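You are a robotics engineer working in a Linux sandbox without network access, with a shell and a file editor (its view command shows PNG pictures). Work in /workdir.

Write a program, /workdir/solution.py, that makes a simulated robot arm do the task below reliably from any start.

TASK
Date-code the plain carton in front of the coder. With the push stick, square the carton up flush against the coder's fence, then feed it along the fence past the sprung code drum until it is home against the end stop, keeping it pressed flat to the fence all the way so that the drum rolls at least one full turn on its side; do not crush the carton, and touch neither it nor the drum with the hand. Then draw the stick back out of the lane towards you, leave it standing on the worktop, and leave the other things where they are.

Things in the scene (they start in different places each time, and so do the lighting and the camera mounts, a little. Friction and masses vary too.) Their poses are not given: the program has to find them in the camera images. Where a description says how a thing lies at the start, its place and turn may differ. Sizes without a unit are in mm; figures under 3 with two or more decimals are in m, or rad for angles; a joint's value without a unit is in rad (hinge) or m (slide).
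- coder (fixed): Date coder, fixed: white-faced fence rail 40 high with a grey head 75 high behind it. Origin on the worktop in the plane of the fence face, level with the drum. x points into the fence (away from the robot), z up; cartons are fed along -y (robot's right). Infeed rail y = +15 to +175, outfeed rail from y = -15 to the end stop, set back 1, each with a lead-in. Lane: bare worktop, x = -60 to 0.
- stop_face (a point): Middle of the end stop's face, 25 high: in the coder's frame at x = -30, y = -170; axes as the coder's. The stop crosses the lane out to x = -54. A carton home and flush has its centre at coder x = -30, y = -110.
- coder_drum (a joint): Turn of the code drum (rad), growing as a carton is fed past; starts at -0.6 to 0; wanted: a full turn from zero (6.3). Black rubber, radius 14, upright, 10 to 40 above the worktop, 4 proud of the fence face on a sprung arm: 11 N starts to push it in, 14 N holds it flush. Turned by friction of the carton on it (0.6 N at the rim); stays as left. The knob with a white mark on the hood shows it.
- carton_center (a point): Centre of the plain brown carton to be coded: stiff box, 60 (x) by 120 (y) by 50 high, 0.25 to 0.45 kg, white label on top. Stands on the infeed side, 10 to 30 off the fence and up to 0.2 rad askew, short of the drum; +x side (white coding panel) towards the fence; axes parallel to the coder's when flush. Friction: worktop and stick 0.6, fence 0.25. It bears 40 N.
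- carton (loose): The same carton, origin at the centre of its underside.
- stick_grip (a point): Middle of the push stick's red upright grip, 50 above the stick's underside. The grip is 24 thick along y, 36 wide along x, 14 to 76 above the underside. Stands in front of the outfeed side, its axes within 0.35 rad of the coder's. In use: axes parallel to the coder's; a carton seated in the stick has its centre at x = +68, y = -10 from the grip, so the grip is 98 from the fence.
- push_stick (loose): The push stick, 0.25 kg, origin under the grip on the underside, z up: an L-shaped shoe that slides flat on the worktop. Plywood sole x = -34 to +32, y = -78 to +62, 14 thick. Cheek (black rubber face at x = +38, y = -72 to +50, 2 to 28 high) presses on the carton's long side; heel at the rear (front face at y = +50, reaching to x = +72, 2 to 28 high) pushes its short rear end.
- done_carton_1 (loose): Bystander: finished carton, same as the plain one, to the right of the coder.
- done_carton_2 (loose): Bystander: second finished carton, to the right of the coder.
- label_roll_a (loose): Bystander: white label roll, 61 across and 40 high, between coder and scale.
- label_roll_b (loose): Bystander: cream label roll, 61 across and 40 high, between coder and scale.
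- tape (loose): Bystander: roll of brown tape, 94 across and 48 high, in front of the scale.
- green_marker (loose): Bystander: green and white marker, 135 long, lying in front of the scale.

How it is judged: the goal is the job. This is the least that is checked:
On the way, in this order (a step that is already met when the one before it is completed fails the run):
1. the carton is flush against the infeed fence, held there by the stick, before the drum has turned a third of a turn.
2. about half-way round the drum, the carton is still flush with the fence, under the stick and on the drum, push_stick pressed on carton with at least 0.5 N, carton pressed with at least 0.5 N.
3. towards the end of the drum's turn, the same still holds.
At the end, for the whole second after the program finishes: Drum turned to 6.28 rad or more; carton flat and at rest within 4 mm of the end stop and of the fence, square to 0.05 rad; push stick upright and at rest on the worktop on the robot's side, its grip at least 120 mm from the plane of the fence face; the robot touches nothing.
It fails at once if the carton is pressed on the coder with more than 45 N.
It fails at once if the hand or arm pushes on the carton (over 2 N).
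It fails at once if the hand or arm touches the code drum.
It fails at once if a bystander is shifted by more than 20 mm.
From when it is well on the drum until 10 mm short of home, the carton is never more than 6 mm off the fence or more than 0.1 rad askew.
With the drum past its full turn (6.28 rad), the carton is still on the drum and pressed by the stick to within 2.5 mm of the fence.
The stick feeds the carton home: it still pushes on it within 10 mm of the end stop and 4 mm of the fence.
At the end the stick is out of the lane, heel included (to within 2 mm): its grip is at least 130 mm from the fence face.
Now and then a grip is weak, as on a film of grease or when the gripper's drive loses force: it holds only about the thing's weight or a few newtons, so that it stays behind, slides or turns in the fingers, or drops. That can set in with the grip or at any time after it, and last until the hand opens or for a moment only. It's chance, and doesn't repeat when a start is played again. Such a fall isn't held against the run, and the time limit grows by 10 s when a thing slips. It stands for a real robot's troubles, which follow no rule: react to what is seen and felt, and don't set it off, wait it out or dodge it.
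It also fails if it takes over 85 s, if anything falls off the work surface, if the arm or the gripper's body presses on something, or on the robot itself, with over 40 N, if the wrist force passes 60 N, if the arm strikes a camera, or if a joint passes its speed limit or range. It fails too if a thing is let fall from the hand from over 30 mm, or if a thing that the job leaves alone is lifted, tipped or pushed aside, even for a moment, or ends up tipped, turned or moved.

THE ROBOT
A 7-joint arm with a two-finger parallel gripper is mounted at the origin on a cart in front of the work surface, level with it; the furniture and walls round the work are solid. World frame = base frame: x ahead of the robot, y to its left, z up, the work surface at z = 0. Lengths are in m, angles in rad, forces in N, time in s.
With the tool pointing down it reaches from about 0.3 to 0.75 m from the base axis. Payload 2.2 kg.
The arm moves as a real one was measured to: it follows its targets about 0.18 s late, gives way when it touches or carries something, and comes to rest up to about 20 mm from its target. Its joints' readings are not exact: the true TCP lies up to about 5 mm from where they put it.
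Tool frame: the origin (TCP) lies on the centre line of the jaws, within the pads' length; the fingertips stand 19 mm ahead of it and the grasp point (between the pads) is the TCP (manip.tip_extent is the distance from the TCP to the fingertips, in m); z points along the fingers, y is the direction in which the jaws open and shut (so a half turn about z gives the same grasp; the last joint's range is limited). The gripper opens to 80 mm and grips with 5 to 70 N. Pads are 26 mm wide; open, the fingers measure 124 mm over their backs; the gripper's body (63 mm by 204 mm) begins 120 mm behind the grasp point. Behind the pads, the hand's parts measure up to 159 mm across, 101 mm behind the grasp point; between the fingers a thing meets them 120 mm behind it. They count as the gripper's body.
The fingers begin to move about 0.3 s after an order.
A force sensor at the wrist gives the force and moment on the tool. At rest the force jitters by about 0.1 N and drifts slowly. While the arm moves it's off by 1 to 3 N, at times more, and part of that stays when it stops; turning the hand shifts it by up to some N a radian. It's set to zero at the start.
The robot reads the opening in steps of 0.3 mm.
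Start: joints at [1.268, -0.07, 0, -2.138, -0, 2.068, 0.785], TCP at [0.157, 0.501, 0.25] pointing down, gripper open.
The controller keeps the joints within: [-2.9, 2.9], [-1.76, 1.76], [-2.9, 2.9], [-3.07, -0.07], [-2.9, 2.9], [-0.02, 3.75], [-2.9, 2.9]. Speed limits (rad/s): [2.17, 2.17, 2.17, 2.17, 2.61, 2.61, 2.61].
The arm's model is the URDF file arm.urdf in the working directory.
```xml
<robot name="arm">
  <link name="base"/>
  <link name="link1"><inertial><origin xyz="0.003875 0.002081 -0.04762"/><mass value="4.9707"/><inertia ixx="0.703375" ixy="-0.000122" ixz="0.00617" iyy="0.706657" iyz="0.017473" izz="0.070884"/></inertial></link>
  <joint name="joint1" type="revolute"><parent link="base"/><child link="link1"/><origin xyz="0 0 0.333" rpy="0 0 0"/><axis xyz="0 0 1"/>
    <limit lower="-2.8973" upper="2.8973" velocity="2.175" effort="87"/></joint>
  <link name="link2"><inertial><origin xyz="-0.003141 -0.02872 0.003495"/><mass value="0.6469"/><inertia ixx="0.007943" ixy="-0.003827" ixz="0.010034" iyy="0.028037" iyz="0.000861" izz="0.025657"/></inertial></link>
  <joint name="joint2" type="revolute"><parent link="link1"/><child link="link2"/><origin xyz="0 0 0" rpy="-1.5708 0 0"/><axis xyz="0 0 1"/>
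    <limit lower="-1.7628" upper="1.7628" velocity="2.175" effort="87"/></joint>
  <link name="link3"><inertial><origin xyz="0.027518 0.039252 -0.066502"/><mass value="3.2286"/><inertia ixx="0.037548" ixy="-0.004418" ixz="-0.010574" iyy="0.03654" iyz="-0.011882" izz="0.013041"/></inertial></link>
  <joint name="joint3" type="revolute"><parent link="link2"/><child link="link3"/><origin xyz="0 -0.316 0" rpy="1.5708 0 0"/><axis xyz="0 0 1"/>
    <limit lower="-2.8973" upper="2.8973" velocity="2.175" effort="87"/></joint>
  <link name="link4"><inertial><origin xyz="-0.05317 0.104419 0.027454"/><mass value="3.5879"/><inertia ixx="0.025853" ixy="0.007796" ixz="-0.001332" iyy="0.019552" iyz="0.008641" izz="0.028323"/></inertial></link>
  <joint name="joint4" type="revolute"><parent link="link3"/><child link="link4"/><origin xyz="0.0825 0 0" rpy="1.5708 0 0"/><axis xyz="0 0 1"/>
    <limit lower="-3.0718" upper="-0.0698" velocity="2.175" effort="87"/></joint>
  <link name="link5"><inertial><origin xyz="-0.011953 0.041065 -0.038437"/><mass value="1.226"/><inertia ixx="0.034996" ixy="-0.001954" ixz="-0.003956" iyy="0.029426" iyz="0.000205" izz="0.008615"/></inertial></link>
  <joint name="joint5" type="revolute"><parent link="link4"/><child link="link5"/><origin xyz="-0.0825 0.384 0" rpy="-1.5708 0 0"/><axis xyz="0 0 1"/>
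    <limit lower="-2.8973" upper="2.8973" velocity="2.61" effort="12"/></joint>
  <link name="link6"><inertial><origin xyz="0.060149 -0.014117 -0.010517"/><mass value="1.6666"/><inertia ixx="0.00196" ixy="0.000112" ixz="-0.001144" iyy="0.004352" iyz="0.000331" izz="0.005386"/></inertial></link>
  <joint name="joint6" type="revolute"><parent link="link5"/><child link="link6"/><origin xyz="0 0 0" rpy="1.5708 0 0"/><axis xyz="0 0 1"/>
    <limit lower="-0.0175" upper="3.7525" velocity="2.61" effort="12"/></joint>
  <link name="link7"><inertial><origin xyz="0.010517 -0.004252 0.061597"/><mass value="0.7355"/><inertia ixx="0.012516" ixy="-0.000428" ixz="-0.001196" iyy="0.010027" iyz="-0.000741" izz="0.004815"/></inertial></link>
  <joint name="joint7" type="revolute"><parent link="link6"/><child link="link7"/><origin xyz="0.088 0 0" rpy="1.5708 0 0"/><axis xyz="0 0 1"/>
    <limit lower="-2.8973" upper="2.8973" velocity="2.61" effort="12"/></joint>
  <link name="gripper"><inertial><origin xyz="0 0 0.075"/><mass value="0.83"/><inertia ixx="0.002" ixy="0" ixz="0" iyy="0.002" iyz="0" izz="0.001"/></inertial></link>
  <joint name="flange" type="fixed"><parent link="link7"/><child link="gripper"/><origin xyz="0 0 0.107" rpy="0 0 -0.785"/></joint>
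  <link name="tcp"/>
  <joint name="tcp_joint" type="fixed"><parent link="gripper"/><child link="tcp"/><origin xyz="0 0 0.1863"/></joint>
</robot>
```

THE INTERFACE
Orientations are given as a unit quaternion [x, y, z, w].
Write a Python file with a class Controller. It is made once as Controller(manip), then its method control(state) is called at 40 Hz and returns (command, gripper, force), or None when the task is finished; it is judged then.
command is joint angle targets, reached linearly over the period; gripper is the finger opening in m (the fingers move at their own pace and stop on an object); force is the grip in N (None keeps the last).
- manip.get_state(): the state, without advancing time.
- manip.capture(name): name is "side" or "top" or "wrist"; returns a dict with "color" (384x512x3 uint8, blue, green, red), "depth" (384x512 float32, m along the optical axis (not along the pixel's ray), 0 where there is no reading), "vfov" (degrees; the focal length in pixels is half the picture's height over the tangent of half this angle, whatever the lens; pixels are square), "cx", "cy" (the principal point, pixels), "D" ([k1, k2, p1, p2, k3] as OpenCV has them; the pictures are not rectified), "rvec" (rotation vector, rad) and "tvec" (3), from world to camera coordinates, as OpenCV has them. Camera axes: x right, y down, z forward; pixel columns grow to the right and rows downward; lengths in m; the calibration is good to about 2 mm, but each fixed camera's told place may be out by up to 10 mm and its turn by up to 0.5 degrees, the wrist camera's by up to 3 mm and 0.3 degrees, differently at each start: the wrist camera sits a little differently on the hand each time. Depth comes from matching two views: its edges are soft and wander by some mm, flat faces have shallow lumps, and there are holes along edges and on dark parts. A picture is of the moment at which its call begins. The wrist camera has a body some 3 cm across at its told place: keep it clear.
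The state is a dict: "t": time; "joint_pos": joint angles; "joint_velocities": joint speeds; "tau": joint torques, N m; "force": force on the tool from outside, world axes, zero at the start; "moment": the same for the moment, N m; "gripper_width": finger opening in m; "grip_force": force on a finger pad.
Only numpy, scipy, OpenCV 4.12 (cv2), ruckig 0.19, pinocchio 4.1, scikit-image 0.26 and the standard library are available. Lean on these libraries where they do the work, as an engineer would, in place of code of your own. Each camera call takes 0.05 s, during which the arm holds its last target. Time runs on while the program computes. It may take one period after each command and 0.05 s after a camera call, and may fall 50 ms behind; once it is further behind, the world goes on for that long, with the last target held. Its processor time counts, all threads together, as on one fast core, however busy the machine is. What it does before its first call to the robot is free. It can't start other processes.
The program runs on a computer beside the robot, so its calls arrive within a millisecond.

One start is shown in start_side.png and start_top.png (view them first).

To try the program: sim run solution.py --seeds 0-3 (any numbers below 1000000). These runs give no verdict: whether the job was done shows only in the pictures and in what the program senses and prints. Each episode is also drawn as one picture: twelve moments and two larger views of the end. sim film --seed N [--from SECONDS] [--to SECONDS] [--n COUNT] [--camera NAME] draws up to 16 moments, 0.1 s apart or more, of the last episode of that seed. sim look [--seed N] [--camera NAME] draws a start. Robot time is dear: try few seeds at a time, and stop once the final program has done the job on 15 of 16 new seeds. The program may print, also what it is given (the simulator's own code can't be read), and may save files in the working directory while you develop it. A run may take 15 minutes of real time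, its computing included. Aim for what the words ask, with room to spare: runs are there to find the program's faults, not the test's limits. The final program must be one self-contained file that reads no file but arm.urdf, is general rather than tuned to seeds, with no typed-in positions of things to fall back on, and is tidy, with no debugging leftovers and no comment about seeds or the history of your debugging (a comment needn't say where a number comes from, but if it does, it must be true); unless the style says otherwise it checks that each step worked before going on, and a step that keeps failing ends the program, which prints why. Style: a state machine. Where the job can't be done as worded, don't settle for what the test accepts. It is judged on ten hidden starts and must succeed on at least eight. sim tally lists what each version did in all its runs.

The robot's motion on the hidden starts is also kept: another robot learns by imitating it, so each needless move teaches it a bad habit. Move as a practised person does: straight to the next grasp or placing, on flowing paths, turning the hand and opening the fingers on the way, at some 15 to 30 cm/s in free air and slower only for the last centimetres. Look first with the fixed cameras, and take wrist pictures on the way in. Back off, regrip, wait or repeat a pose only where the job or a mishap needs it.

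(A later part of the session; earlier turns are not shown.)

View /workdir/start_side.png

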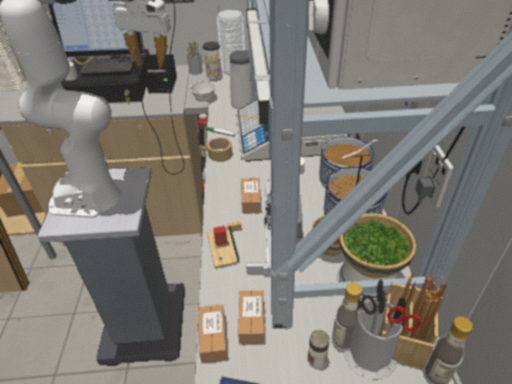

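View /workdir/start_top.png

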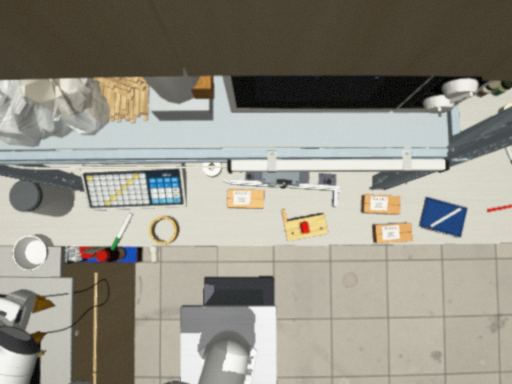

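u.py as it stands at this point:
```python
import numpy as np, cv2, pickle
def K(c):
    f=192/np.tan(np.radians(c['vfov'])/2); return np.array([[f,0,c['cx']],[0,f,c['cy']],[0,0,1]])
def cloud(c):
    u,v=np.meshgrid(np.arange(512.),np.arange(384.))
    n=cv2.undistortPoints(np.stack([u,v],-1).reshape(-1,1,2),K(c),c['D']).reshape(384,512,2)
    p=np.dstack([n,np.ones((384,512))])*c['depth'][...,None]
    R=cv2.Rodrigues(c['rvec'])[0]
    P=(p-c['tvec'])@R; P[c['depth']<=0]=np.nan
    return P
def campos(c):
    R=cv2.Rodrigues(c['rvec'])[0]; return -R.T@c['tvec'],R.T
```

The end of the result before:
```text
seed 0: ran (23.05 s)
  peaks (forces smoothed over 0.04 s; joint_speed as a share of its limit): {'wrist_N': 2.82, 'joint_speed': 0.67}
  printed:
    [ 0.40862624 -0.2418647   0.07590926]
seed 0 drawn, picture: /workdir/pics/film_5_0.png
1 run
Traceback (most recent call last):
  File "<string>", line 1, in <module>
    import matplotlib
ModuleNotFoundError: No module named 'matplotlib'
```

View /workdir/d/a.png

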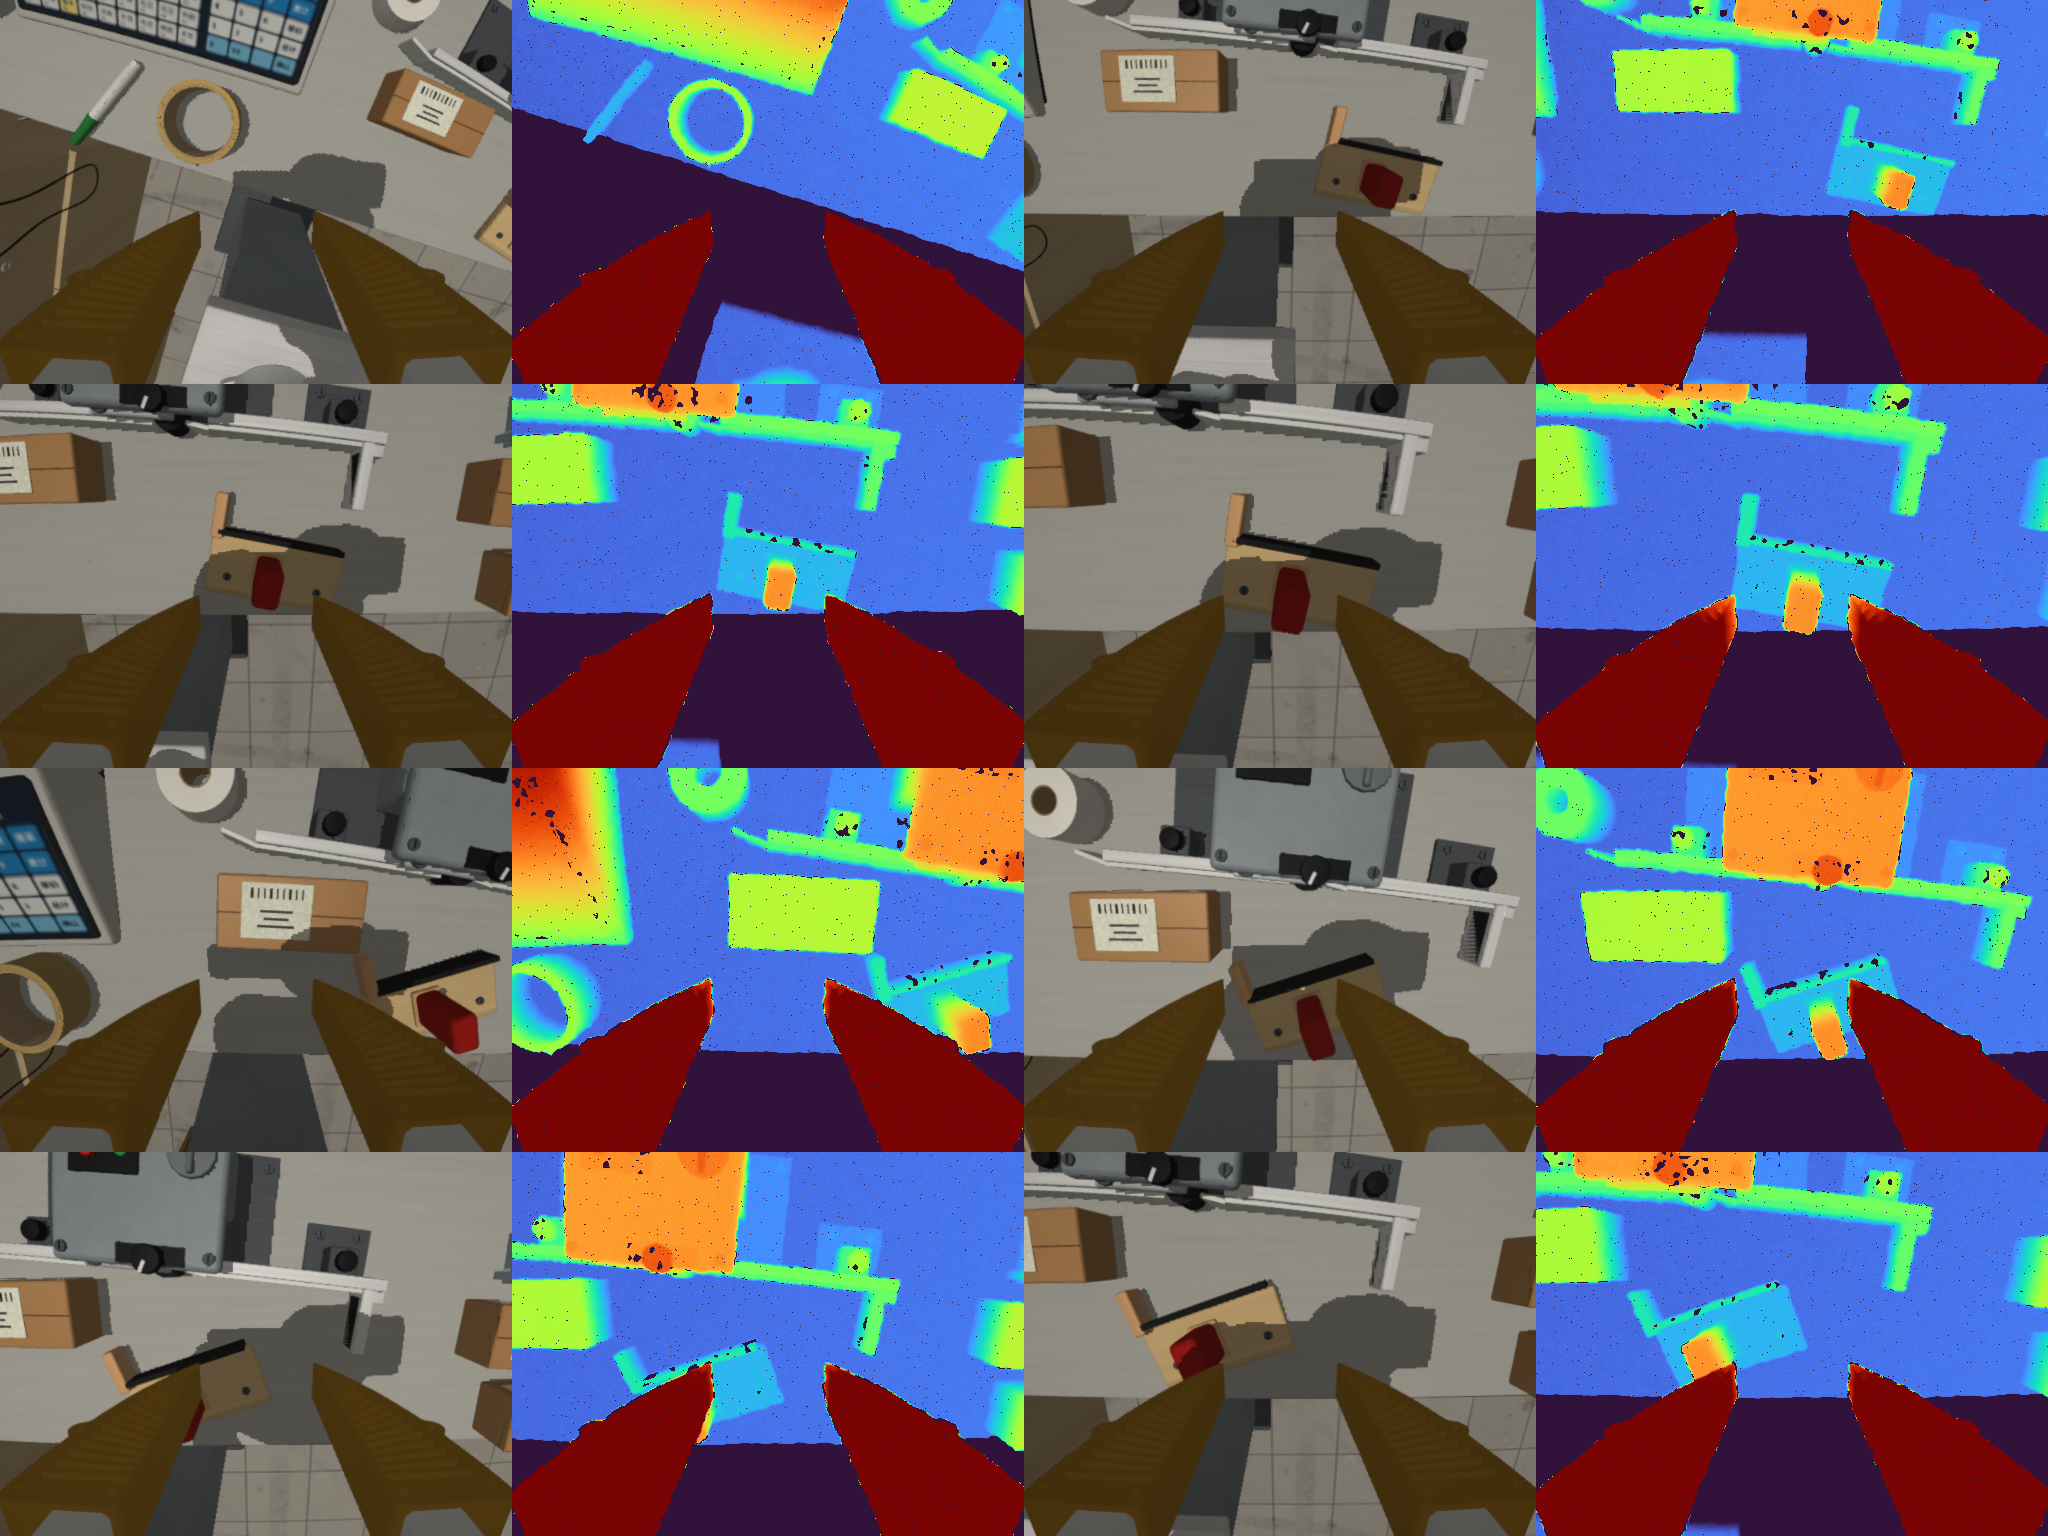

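```bash
cd /workdir; cat >> u.py <<'E'
import pinocchio as pin
M=pin.buildModelFromUrdf('arm.urdf');D=M.createData();F=M.getFrameId('tcp')
def fk(q):
    pin.framesForwardKinematics(M,D,q);T=D.oMf[F]
    return np.r_[T.translation,pin.rpy.matrixToRpy(T.rotation@np.diag([1,-1,-1.]))]
def plot(panels,fn,W=1600,H=220):
    out=[];cols=[(0,0,220),(0,150,0),(220,0,0),(0,0,0),(200,0,200),(0,160,200),(160,160,0)]
    for title,t,Y in panels:
        Y=np.array(Y,float).reshape(len(t),-1);im=np.full((H,W,3),255,'u1');lo,hi=np.nanmin(Y),np.nanmax(Y)+1e-9
        X=lambda x:(60+(x-t[0])/(t[-1]-t[0])*(W-70));V=lambda y:H-15-(y-lo)/(hi-lo)*(H-30)
        st=10**np.floor(np.log10((hi-lo)/2));st*=(1 if (hi-lo)/st<9 else 2)
        for y in np.arange(np.ceil(lo/st)*st,hi,st): cv2.line(im,(60,int(V(y))),(W,int(V(y))),(220,220,220));cv2.putText(im,'%.3g'%round(y,6),(2,int(V(y))+4),0,.4,(0,0,0))
        for x in np.arange(np.ceil(t[0]),t[-1]): cv2.line(im,(int(X(x)),0),(int(X(x)),H),(220,220,220));cv2.putText(im,'%d'%x,(int(X(x)),H-2),0,.4,(0,0,0))
        for j in range(Y.shape[1]):
            k=np.isfinite(Y[:,j]);cv2.polylines(im,[np.c_[X(np.array(t)[k]),V(Y[k,j])].astype('i4')],0,cols[j],1,16)
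        cv2.putText(im,title,(70,14),0,.5,(0,0,0));out.append(im)
    cv2.imwrite(fn,np.vstack(out))
E
cat > id.py <<'E'
from u import *
np.set_printoptions(precision=3,suppress=True,linewidth=170)
log,im=pickle.load(open('d/id.pkl','rb'))
g=lambda k:np.array([l[k] for l in log])
t=g('t');q=g('joint_pos');c=g('cmd');v=g('joint_velocities');tau=g('tau')
P=np.array([fk(x) for x in q]);C=np.array([fk(x) for x in c])
G=np.array([pin.computeGeneralizedGravity(M,D,x).copy() for x in q])
cl=np.array([np.interp(t-.18,t,x) for x in c.T]).T;CL=np.array([fk(x) for x in cl])
plot([('pos',t,P[:,:3]),('err lag mm',t,(P-CL)[:,:3]*1e3),('rot err',t,(P-CL)[:,3:]),('qerr',t,q-cl),('tau-g',t,tau-G),('F',t,g('force')),('v',t,v)],'d/a.png')
e=np.vstack([c[:1],c[:-1]])-q
for j in range(7):
    best=[]
    for d in (0,.025,.05,.075,.1):
        e=np.interp(t-d-.025,t,c[:,j])-q[:,j]
        A=np.c_[e,v[:,j],np.tanh(v[:,j]/.01),np.ones(len(t))];y=(tau-G)[:,j]
        x=np.linalg.lstsq(A,y)[0];best.append((np.std(A@x-y),d,x))
    print(j,min(best,key=lambda b:b[0]),np.std(y))
    e=np.interp(t-.025,t,c[:,j])-q[:,j];k=abs(v[:,j])>.02
    if k.sum()>10:
        A=np.c_[v[:,j],np.sign(v[:,j]),np.gradient(v[:,j],t),np.ones(len(t))][k];x=np.linalg.lstsq(A,e[k])[0];print('   e~v,sgn,a,1',x,np.std(A@x-e[k]))
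E
python3 id.py
```

View /workdir/d/a.png

```text
0 (np.float64(0.31050051192145395), 0.05, array([101.29 , -11.663,   0.174,   0.161])) 1.0686826278742503
   e~v,sgn,a,1 [ 0.157  0.009  0.016 -0.   ] 0.004768556580075961
1 (np.float64(0.30794600907444625), 0.025, array([47.679, -9.124,  0.073, -0.912])) 0.9324363829715816
   e~v,sgn,a,1 [ 0.205  0.021  0.027 -0.021] 0.005720371821470511
2 (np.float64(0.7010698890631833), 0, array([ 99.706, -12.646,   1.212,  -0.394])) 0.8194310540427648
   e~v,sgn,a,1 [ 0.392 -0.01   0.005  0.005] 0.001667162533140805
3 (np.float64(0.3253105291677868), 0.075, array([32.883, -5.228,  0.282,  0.846])) 0.8018858670909506
   e~v,sgn,a,1 [ 0.223  0.02   0.026 -0.003] 0.006431817136118308
4 (np.float64(0.12457274406993457), 0, array([447.617,   5.27 ,  -0.072,  -0.094])) 0.12533453756960478
5 (np.float64(0.1644307899910835), 0.1, array([27.961, -2.55 ,  0.085,  0.291])) 0.6864029619557509
   e~v,sgn,a,1 [ 0.131  0.028  0.016 -0.009] 0.008222842287449047
6 (np.float64(0.10416818484999037), 0.1, array([17.678, -1.049,  0.031, -0.099])) 0.3470975520414478
   e~v,sgn,a,1 [0.143 0.027 0.014 0.007] 0.004366415965511607
```

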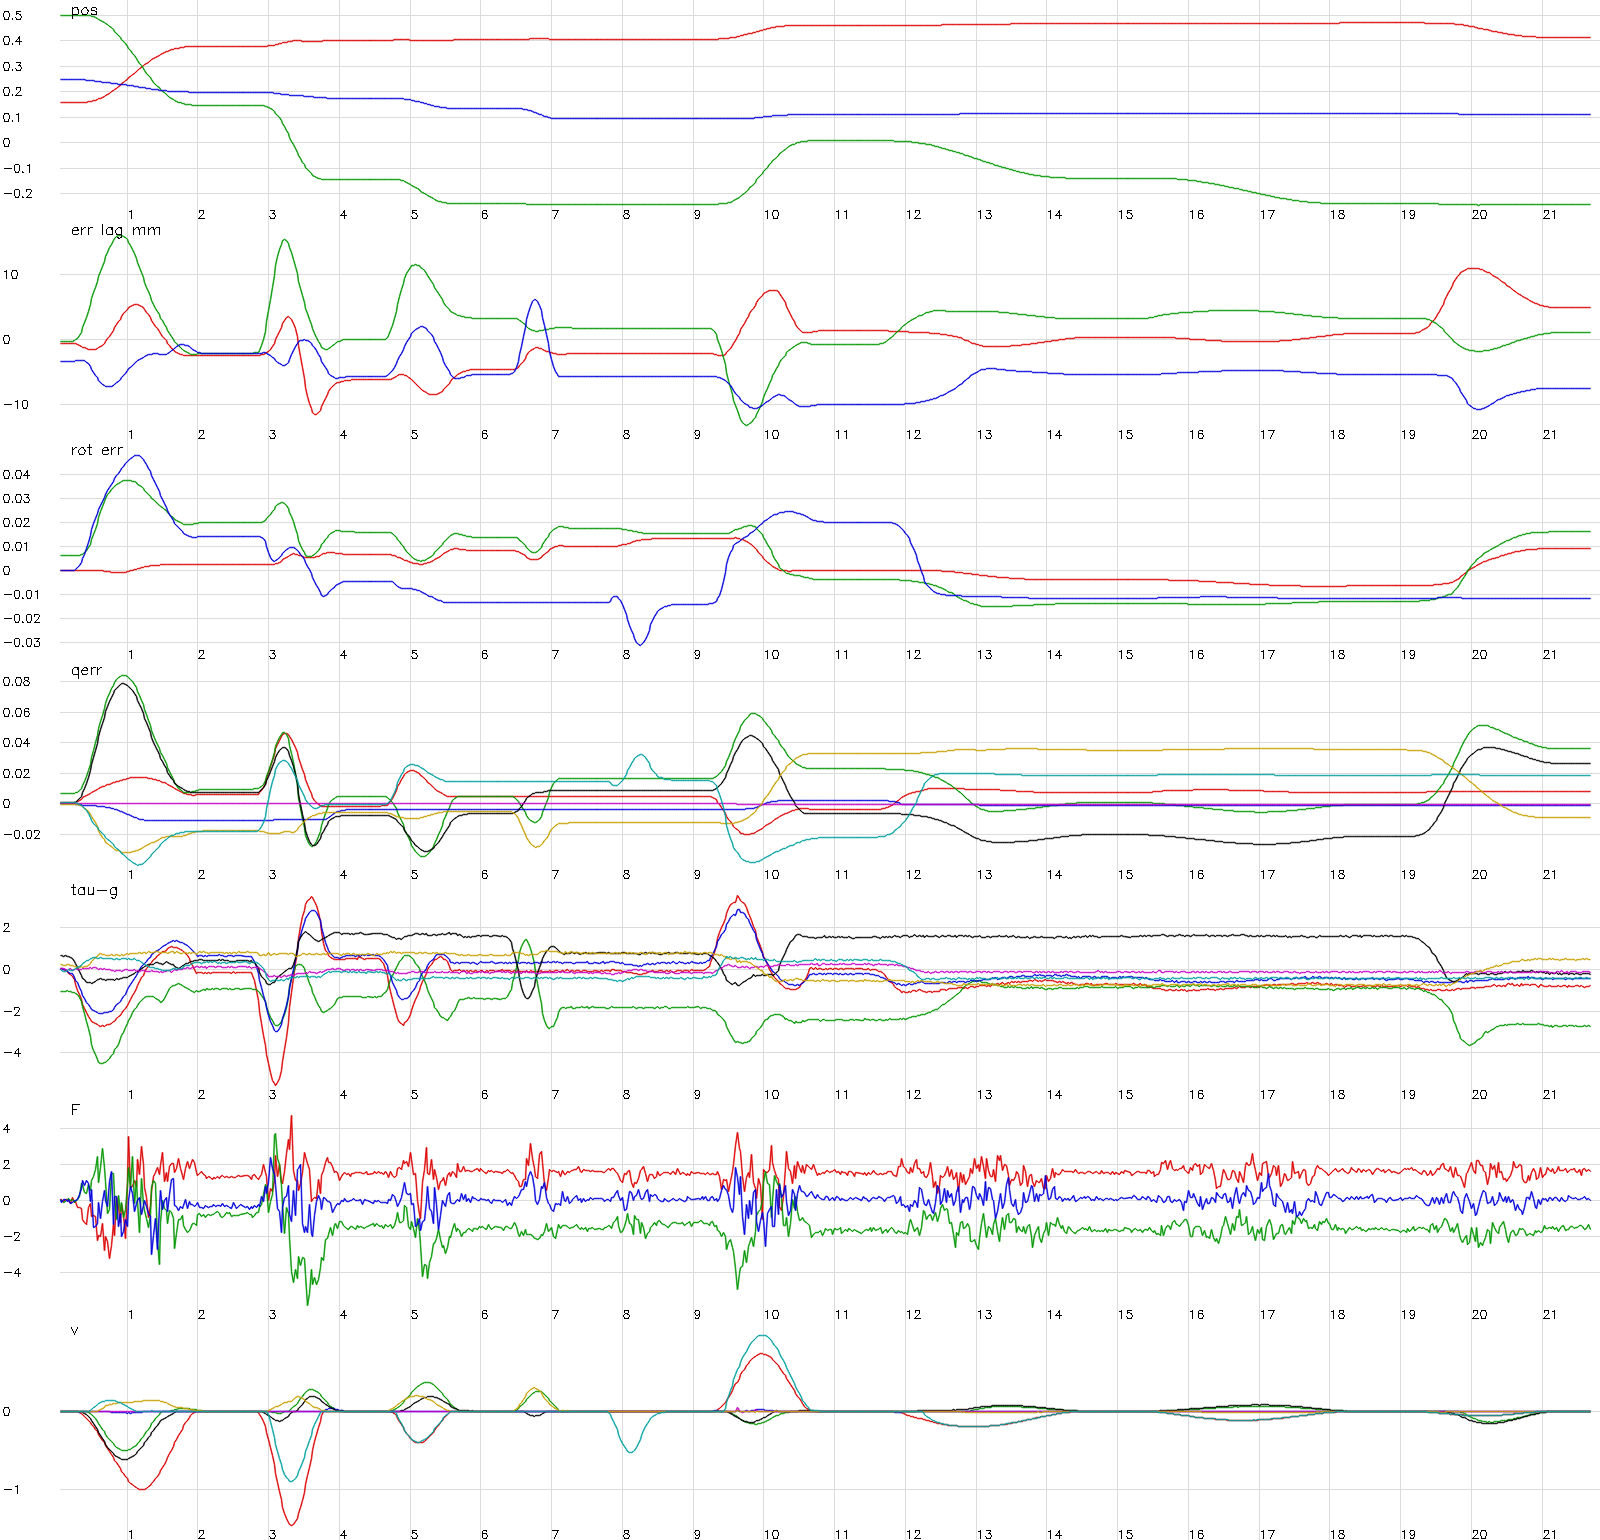

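```bash
cd /workdir; cat > id2.py <<'E'
from u import *
import sys
np.set_printoptions(precision=3,suppress=True,linewidth=170)
log=pickle.load(open(sys.argv[1],'rb'))[0]
g=lambda k:np.array([l[k] for l in log])
t=g('t');q=g('joint_pos');c=g('cmd');v=g('joint_velocities');tau=g('tau')
G=np.array([pin.computeGeneralizedGravity(M,D,x).copy() for x in q])
Js=np.array([pin.computeFrameJacobian(M,D,x,F,pin.LOCAL_WORLD_ALIGNED).copy() for x in q])
for fr in ('gripper','tcp'):
  Js=np.array([pin.computeFrameJacobian(M,D,x,M.getFrameId(fr),pin.LOCAL_WORLD_ALIGNED).copy() for x in q])
  A1=np.einsum('nki,nkj->nij',Js[:,:3],Js[:,:3]);A2=np.einsum('nki,nkj->nij',Js[:,3:],Js[:,3:])
  for d in (0,.0125,.025,.04,.05,.075):
    e=np.array([np.interp(t-d-.025,t,x) for x in c.T]).T-q
    I=np.eye(7)
    A=np.concatenate([e[:,:,None]*I,A1@e[...,None],A2@e[...,None],-v[:,:,None]*I,-A1@v[...,None],-A2@v[...,None],np.tile(I,(len(t),1,1))],2).reshape(-1,25)
    y=(tau-G).ravel();x=np.linalg.lstsq(A,y)[0];print(fr,d,np.std(A@x-y).round(3),x)
E
python3 id2.py d/id.pkl
```

```text
gripper 0 0.177 [  16.586   27.609   78.812   21.801 -282.663   26.949   11.116  234.32     6.966    2.873    5.734    9.142    4.733   -1.151    3.709    1.495   30.967    1.525
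   -0.138   -0.513   -0.099    0.376   -0.026    0.128   -0.097]
gripper 0.0125 0.15 [  18.964   28.343   73.024   22.832 -260.011   26.812   11.487  261.119    8.173    3.025    5.969    8.001    4.966   -1.276    3.445    1.472   32.641    1.641
   -0.12    -0.422   -0.078    0.307   -0.022    0.111   -0.09 ]
gripper 0.025 0.119 [  22.292   28.792   66.53    23.758 -229.381   26.492   11.597  292.697    9.694    3.261    6.168    6.597    5.167   -1.428    3.132    1.404   34.427    1.773
   -0.097   -0.32    -0.056    0.225   -0.018    0.088   -0.085]
gripper 0.04 0.081 [  27.355   29.174   59.127   24.63  -186.686   25.94    11.299  331.95    11.668    3.581    6.35     5.05     5.304   -1.6      2.684    1.249   35.705    1.891
   -0.064   -0.196   -0.03     0.124   -0.012    0.057   -0.08 ]
gripper 0.05 0.053 [  32.218   29.143   54.04    25.072 -149.338   25.394   10.745  361.403   13.263    3.903    6.438    3.84     5.356   -1.732    2.346    1.103   36.367    1.967
   -0.036   -0.107   -0.012    0.048   -0.008    0.031   -0.079]
gripper 0.075 0.053 [ 48.955  28.778  44.362  25.599 -41.246  23.737   8.338 430.528  17.357   4.784   6.534   1.445   5.246  -1.992   1.418   0.647  34.959   2.      0.052   0.098   0.024
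  -0.129   0.002  -0.036  -0.081]
tcp 0 0.228 [  26.943   38.264   84.053   23.936 -191.069   27.58    11.67   188.272    3.674    4.458    6.916   -5.081    5.697   10.129    4.887    1.527   24.862    0.766
   -0.098   -0.512   -0.15     0.429    0.022    0.16    -0.117]
tcp 0.0125 0.213 [ 31.522  40.349  81.586  25.895 -12.805  27.648  12.406 204.544   4.005   4.86    7.219  -6.377   6.197   9.84    4.67    1.543  25.408   0.766  -0.071  -0.435  -0.138
   0.379   0.02    0.152  -0.112]
tcp 0.025 0.198 [ 37.786  42.444  79.482  27.978 178.751  27.59   13.018 221.494   4.458   5.414   7.499  -7.737   6.701   9.453   4.404   1.526  25.679   0.77   -0.039  -0.357  -0.128
   0.327   0.017   0.14   -0.109]
tcp 0.04 0.187 [ 46.937  44.89   77.99   30.43  382.411  27.359  13.454 239.531   5.075   6.106   7.734  -9.006   7.195   8.953   3.993   1.437  25.085   0.763   0.006  -0.27   -0.119
   0.27    0.014   0.125  -0.106]
tcp 0.05 0.185 [ 55.227  46.433  77.837  32.116 510.161  27.074  13.531 250.37    5.617   6.711   7.846  -9.715   7.494   8.545   3.676   1.342  24.235   0.758   0.043  -0.216  -0.116
   0.234   0.013   0.113  -0.106]
tcp 0.075 0.203 [ 80.964  49.61   80.915  35.918 711.715  26.047  12.894 266.652   7.165   8.068   7.795 -10.119   7.867   7.564   2.754   0.989  19.9     0.701   0.151  -0.121  -0.123
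   0.174   0.011   0.085  -0.109]
```

```bash
cd /workdir; cat > v2.py <<'E'
from u import *
np.set_printoptions(precision=4,suppress=True,linewidth=170)
log,im=pickle.load(open('d/id.pkl','rb'))
def ortho(c,o,a,S=3500):
    P=cloud(c).reshape(-1,3);C=c['color'].reshape(-1,3);k=np.isfinite(P[:,0])&(P[:,2]<.1)&(P[:,2]>-.02);P=P[k];C=C[k]
    i=np.argsort(P[:,2]);P=P[i];C=C[i]
    R=np.array([[np.cos(a),-np.sin(a)],[np.sin(a),np.cos(a)]]);L=(P[:,:2]-o)@R
    Z=cv2.applyColorMap(np.clip(P[:,2]*2500+20,0,255).astype('u1')[:,None],cv2.COLORMAP_TURBO)[:,0]
    out=[]
    for col in (C,Z):
        I=np.zeros((600,1600,3),'u1')
        for l,cc in zip(L,col): cv2.circle(I,(int(800-l[1]*S),int(250-l[0]*S)),2,cc.tolist(),-1)
        for y in range(-220,221,20): cv2.line(I,(int(800-y*S/1e3),0),(int(800-y*S/1e3),600),(255,255,255));cv2.putText(I,str(y),(int(800-y*S/1e3),590),0,.4,(255,255,255))
        for x in range(-80,70,20): cv2.line(I,(0,int(250-x*S/1e3)),(1600,int(250-x*S/1e3)),(255,255,255));cv2.putText(I,str(x),(0,int(250-x*S/1e3)),0,.4,(255,255,255))
        out.append(I)
    return np.vstack(out)
c=im[7];P=cloud(c)
k=P[102,292-0];print('knob',np.nanmean(P[100:106,288:294].reshape(-1,3),0),P[96,150],P[125,430])
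a=np.arctan2(*(P[96,150]-P[128,430])[[0,1]])*-1;print(a)
cv2.imwrite('d/a.png',np.vstack([ortho(c,np.nanmean(P[100:106,288:294].reshape(-1,3),0)[:2]-[.01,0],a),cv2.resize(c['color'][:210],(1600,656),interpolation=cv2.INTER_CUBIC)]))
# finger
q=log[-1]['joint_pos'];fk(q);T=D.oMf[F];c=im[-1];P=(cloud(c).reshape(-1,3)-T.translation)@T.rotation
P=P[np.isfinite(P[:,0])];P=P[(P[:,1]<-.03)&(P[:,1]>-.08)]
for z in np.arange(-.08,.025,.005):
    k=(abs(P[:,2]-z)<.0025)
    if k.sum()>3: print('%.3f'%z,k.sum(),np.percentile(P[k,0],[1,50,99]),np.percentile(P[k,1],[1,99]))
for c in im:
    P=cloud(c).reshape(-1,3);k=(abs(P[:,2])<.012)&(P[:,0]>.37)&(P[:,0]<.6)&(abs(P[:,1]+.1)<.35);A=np.c_[P[k,:2]-[.45,-.1],np.ones(k.sum())];x=np.linalg.lstsq(A,P[k,2])[0];print(x,np.std(A@x-P[k,2]))
E
python3 v2.py
```

View /workdir/d/a.png

```text
knob [ 0.5534 -0.1634  0.0877] [ 0.5631 -0.053   0.0422] [ 0.5375 -0.2895  0.0435]
-0.11796592110132459
-0.080 1188 [-0.0134  0.0105  0.0122] [-0.0754 -0.0383]
-0.075 1043 [-0.0152  0.0103  0.0122] [-0.0749 -0.0384]
-0.070 905 [-0.0171  0.0103  0.0121] [-0.0754 -0.038 ]
-0.065 765 [-0.0221  0.0105  0.0121] [-0.0775 -0.038 ]
-0.060 709 [-0.0149  0.0104  0.0122] [-0.0757 -0.0383]
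-0.055 586 [-0.0176  0.0101  0.0121] [-0.0728 -0.0385]
-0.050 513 [-0.0192  0.0099  0.0119] [-0.0696 -0.0385]
-0.045 451 [-0.0193  0.0099  0.012 ] [-0.0719 -0.0382]
-0.040 415 [-0.0253  0.0097  0.012 ] [-0.0698 -0.038 ]
-0.035 320 [-0.0194  0.0096  0.0118] [-0.0709 -0.0382]
-0.030 278 [-0.0347  0.0091  0.0118] [-0.0693 -0.0382]
-0.025 260 [-0.0241  0.0089  0.0117] [-0.0682 -0.0384]
-0.020 221 [-0.0273  0.0083  0.0114] [-0.0673 -0.0384]
-0.015 229 [-0.0294  0.0086  0.0116] [-0.0623 -0.0384]
-0.010 163 [-0.0324  0.0075  0.0115] [-0.0765 -0.0385]
-0.005 163 [-0.0257  0.0079  0.0116] [-0.0634 -0.0386]
0.000 143 [-0.0206  0.0079  0.0116] [-0.0662 -0.0385]
0.005 109 [-0.0402  0.0068  0.0115] [-0.0632 -0.0386]
0.010 92 [-0.0146  0.0064  0.0115] [-0.0764 -0.0387]
0.015 40 [-0.0507  0.003   0.0112] [-0.0749 -0.0392]
0.020 29 [-0.0408  0.0035  0.1422] [-0.0773 -0.0397]
[0.0052 0.0015 0.0045] 0.0034022004881191096
[ 0.0073 -0.0078  0.0046] 0.0013015918324268071
[ 0.003  -0.0073  0.002 ] 0.0016827330999320824
[ 0.005  -0.0051  0.0015] 0.0016992445603991914
[ 0.0031 -0.0043  0.0015] 0.001555302530031369
[ 0.003  -0.0045  0.0014] 0.0016229629213160785
[ 0.0044 -0.0057  0.003 ] 0.001709494152254021
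[ 0.0051 -0.0063  0.0021] 0.0017138184971154237
[ 0.0067 -0.0045  0.002 ] 0.0018918139261395507
[ 0.0053 -0.0044  0.0017] 0.0017740491019599008
```

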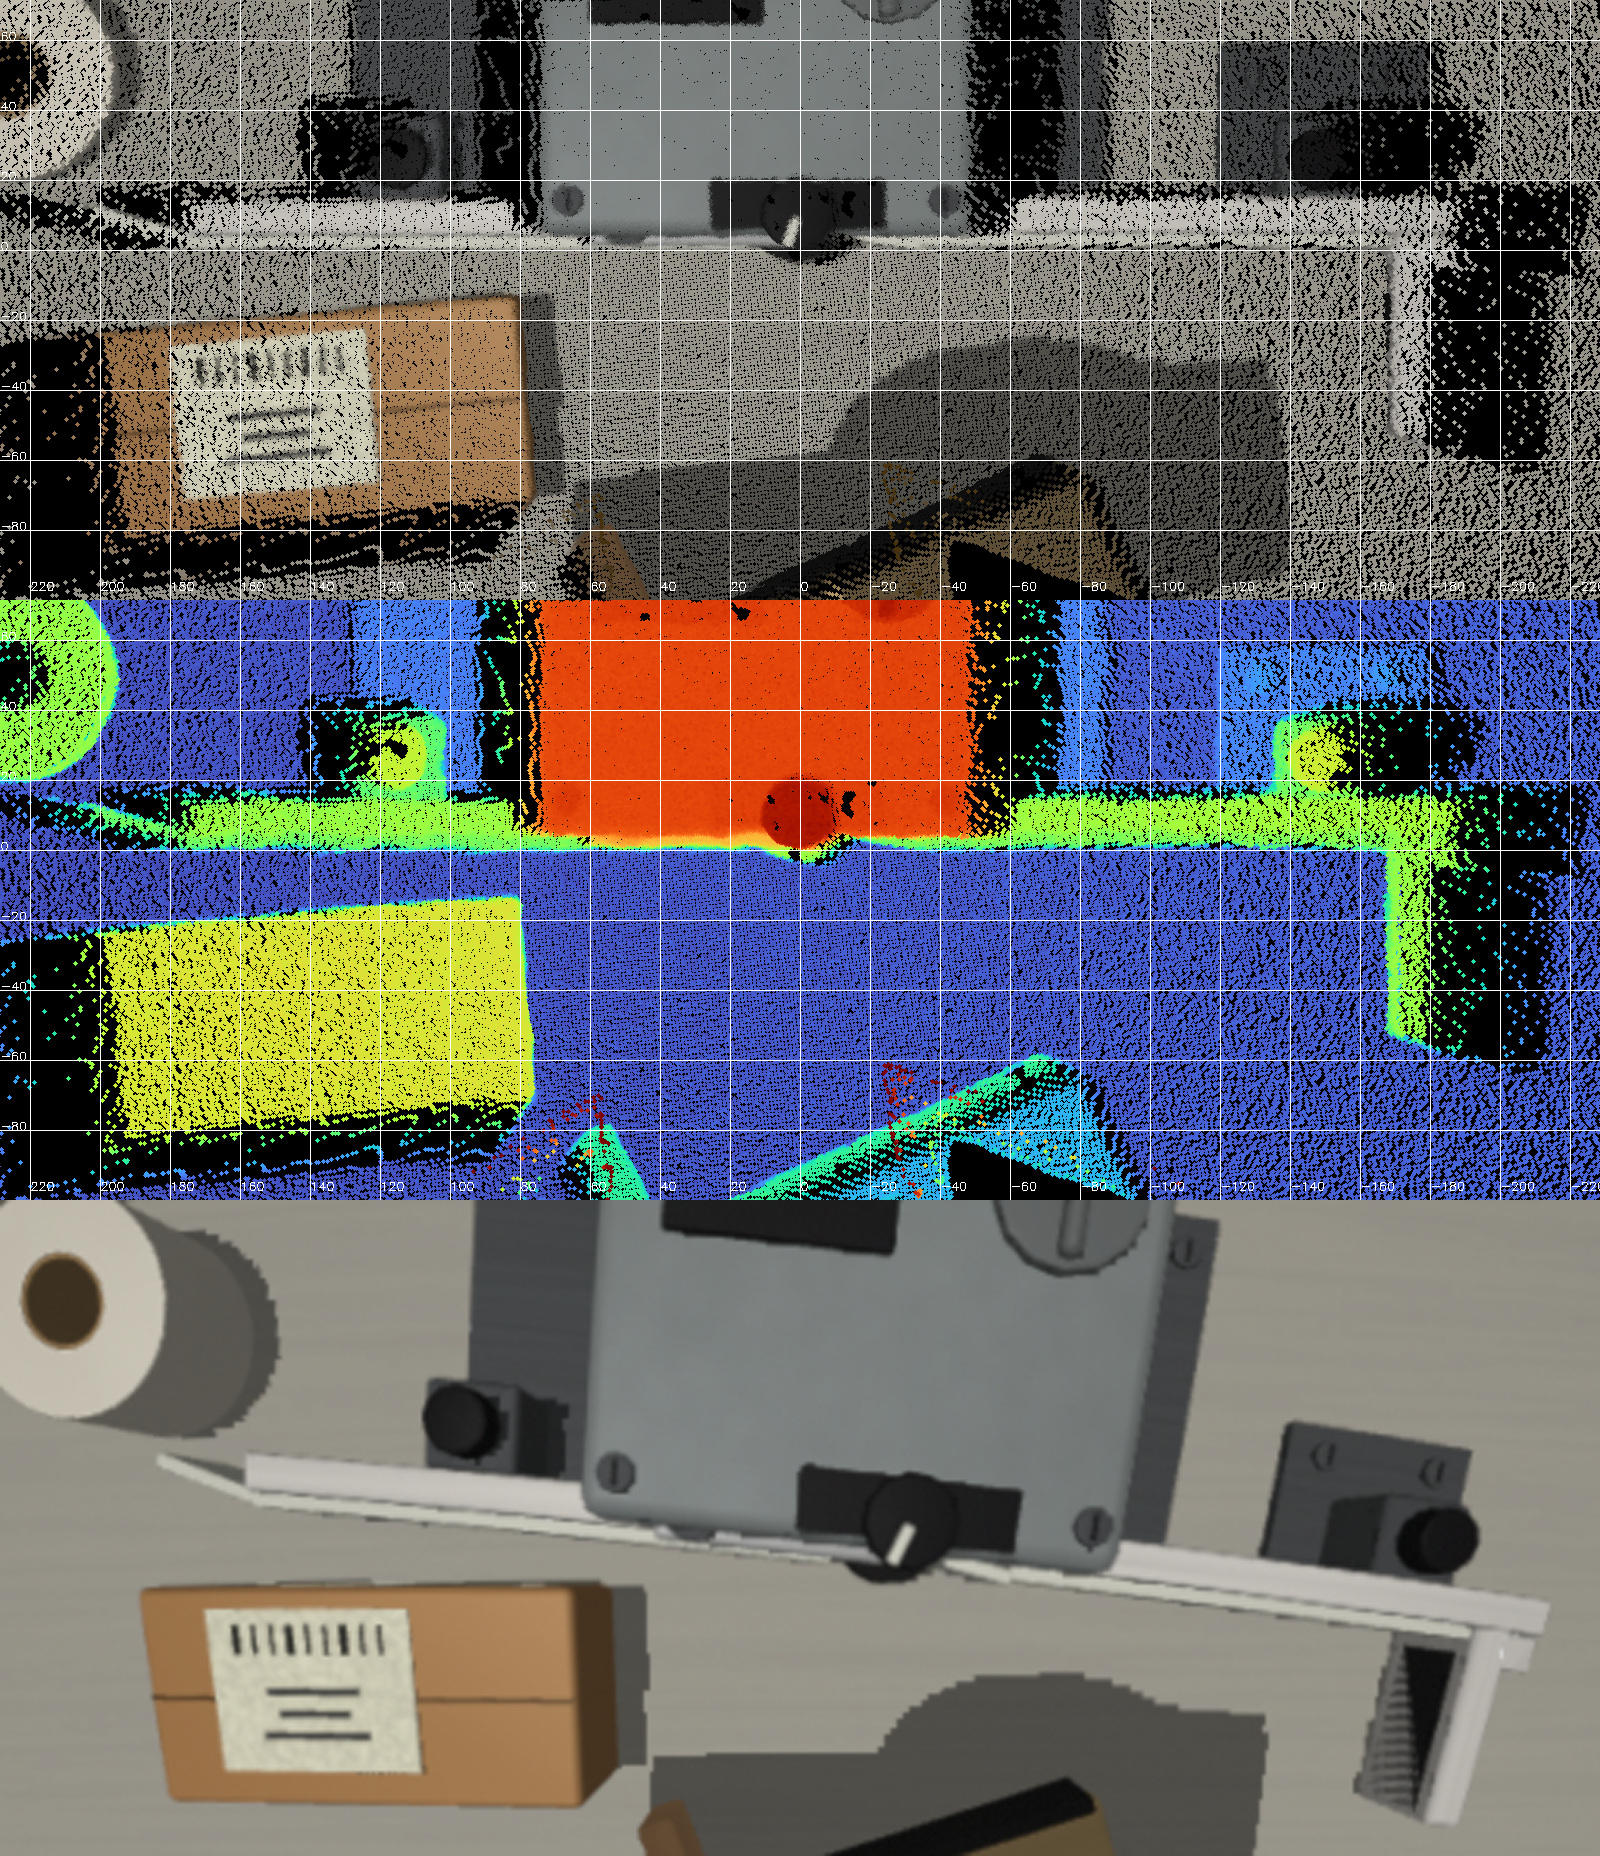

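```bash
cd /workdir; cat > off.py <<'E'
from u import *
np.set_printoptions(precision=3,suppress=True,linewidth=170)
KQ=np.array([40,30,50,25,35,25,10.]);DQ=np.array([4,6,5,5,3,2,1.]);KX=np.array([400]*3+[15.]*3);DX=np.array([37]*3+[2.]*3)
FL=M.getFrameId('gripper')
def jac(q,f): return pin.computeFrameJacobian(M,D,q,f,pin.LOCAL_WORLD_ALIGNED).copy()
if __name__=='__main__':
    log=pickle.load(open('d/id.pkl','rb'))[0]
    q=log[-100]['joint_pos'];print(fk(q),q);Jf=jac(q,FL);J=jac(q,F)
    K=np.diag(KQ)+Jf.T*KX@Jf;C=J@np.linalg.solve(K,J.T);print(C*1e3);print(np.linalg.inv(C))
    Dm=np.diag(DQ)+Jf.T*DX@Jf;print(np.linalg.inv(J@np.linalg.solve(Dm,J.T)))
    Mq=pin.crba(M,D,q);print(np.diag(Mq));print(np.linalg.inv(J@np.linalg.solve(Mq+.1*np.eye(7),J.T)))
    g=lambda k:np.array([l[k] for l in log])
    t=g('t');q=g('joint_pos');v=g('joint_velocities');tau=g('tau')
    from scipy.ndimage import gaussian_filter1d as gf
    a=np.gradient(gf(v,1,axis=0),t,axis=0)
    R=tau-np.array([pin.rnea(M,D,*x).copy() for x in zip(q,v,a)])
    for j in range(7):
        k=abs(v[:,j])>.01
        A=np.c_[np.sign(v[:,j]),v[:,j],a[:,j],np.ones(len(t))][k];x=np.linalg.lstsq(A,R[k,j])[0];print(j,k.sum(),x,np.std(A@x-R[k,j]))
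    plot([('res%d'%j,t,np.c_[R[:,j],np.tanh(v[:,j]/.02)]) for j in range(7)]+[('mom',t,g('moment'))],'d/a.png',H=170)
E
python3 off.py
```

View /workdir/d/a.png

```text
[ 0.47  -0.239  0.115 -0.006 -0.013 -0.012] [-0.469  0.111 -0.001 -2.301 -0.     2.426  0.327]
[[ 2.653 -0.074  0.731 -1.461 -5.152  0.308]
 [-0.074  2.545 -0.371  3.02   1.459  0.604]
 [ 0.731 -0.371  1.871 -1.268 -2.501  0.   ]
 [-1.461  3.02  -1.268 12.286  4.714 -4.09 ]
 [-5.152  1.459 -2.501  4.714 19.18   2.08 ]
 [ 0.308  0.604  0.    -4.09   2.08  42.941]]
[[ 844.291 -162.856  -29.628   47.803  224.674  -10.085]
 [-162.856  606.507   15.116 -155.239  -47.605  -19.848]
 [ -29.628   15.116  664.927   34.907   69.011   -0.024]
 [  47.803 -155.239   34.907  136.126   -5.892   15.093]
 [ 224.674  -47.605   69.011   -5.892  127.392   -7.671]
 [ -10.085  -19.848   -0.024   15.093   -7.671   25.448]]
[[121.194 -36.49  -12.149  10.157  32.363  -1.005]
 [-36.49   67.896   6.177 -17.558 -10.14   -1.975]
 [-12.149   6.177  71.804   1.916   3.797  -0.002]
 [ 10.157 -17.558   1.916  13.634   1.012   1.494]
 [ 32.363 -10.14    3.797   1.012  15.101  -0.76 ]
 [ -1.005  -1.975  -0.002   1.494  -0.76    3.045]]
[1.435 1.864 1.258 1.089 0.028 0.068 0.006]
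[[ 9.443 -2.293 -2.672  0.615  2.387 -0.1  ]
 [-2.293  6.606  1.401 -1.741 -0.558 -0.199]
 [-2.672  1.401  8.265 -0.008 -0.133  0.   ]
 [ 0.615 -1.741 -0.008  0.82   0.087  0.144]
 [ 2.387 -0.558 -0.133  0.087  0.854 -0.074]
 [-0.1   -0.199  0.     0.144 -0.074  0.11 ]]
0 443 [0.844 0.183 0.177 0.035] 0.07783556113829598
1 382 [ 0.958  0.024  0.342 -1.789] 0.09588385581120909
2 44 [ 0.858 -7.051  0.033  0.112] 0.11508883633974057
3 391 [ 0.906 -0.224  0.128  0.708] 0.09311213026498093
4 3 [-0.023  0.601 -0.137  0.159] 9.435081445006127e-17
5 252 [0.757 0.128 0.037 0.005] 0.0366302323658243
6 409 [ 0.456 -0.02   0.04   0.01 ] 0.025006184901339185
```

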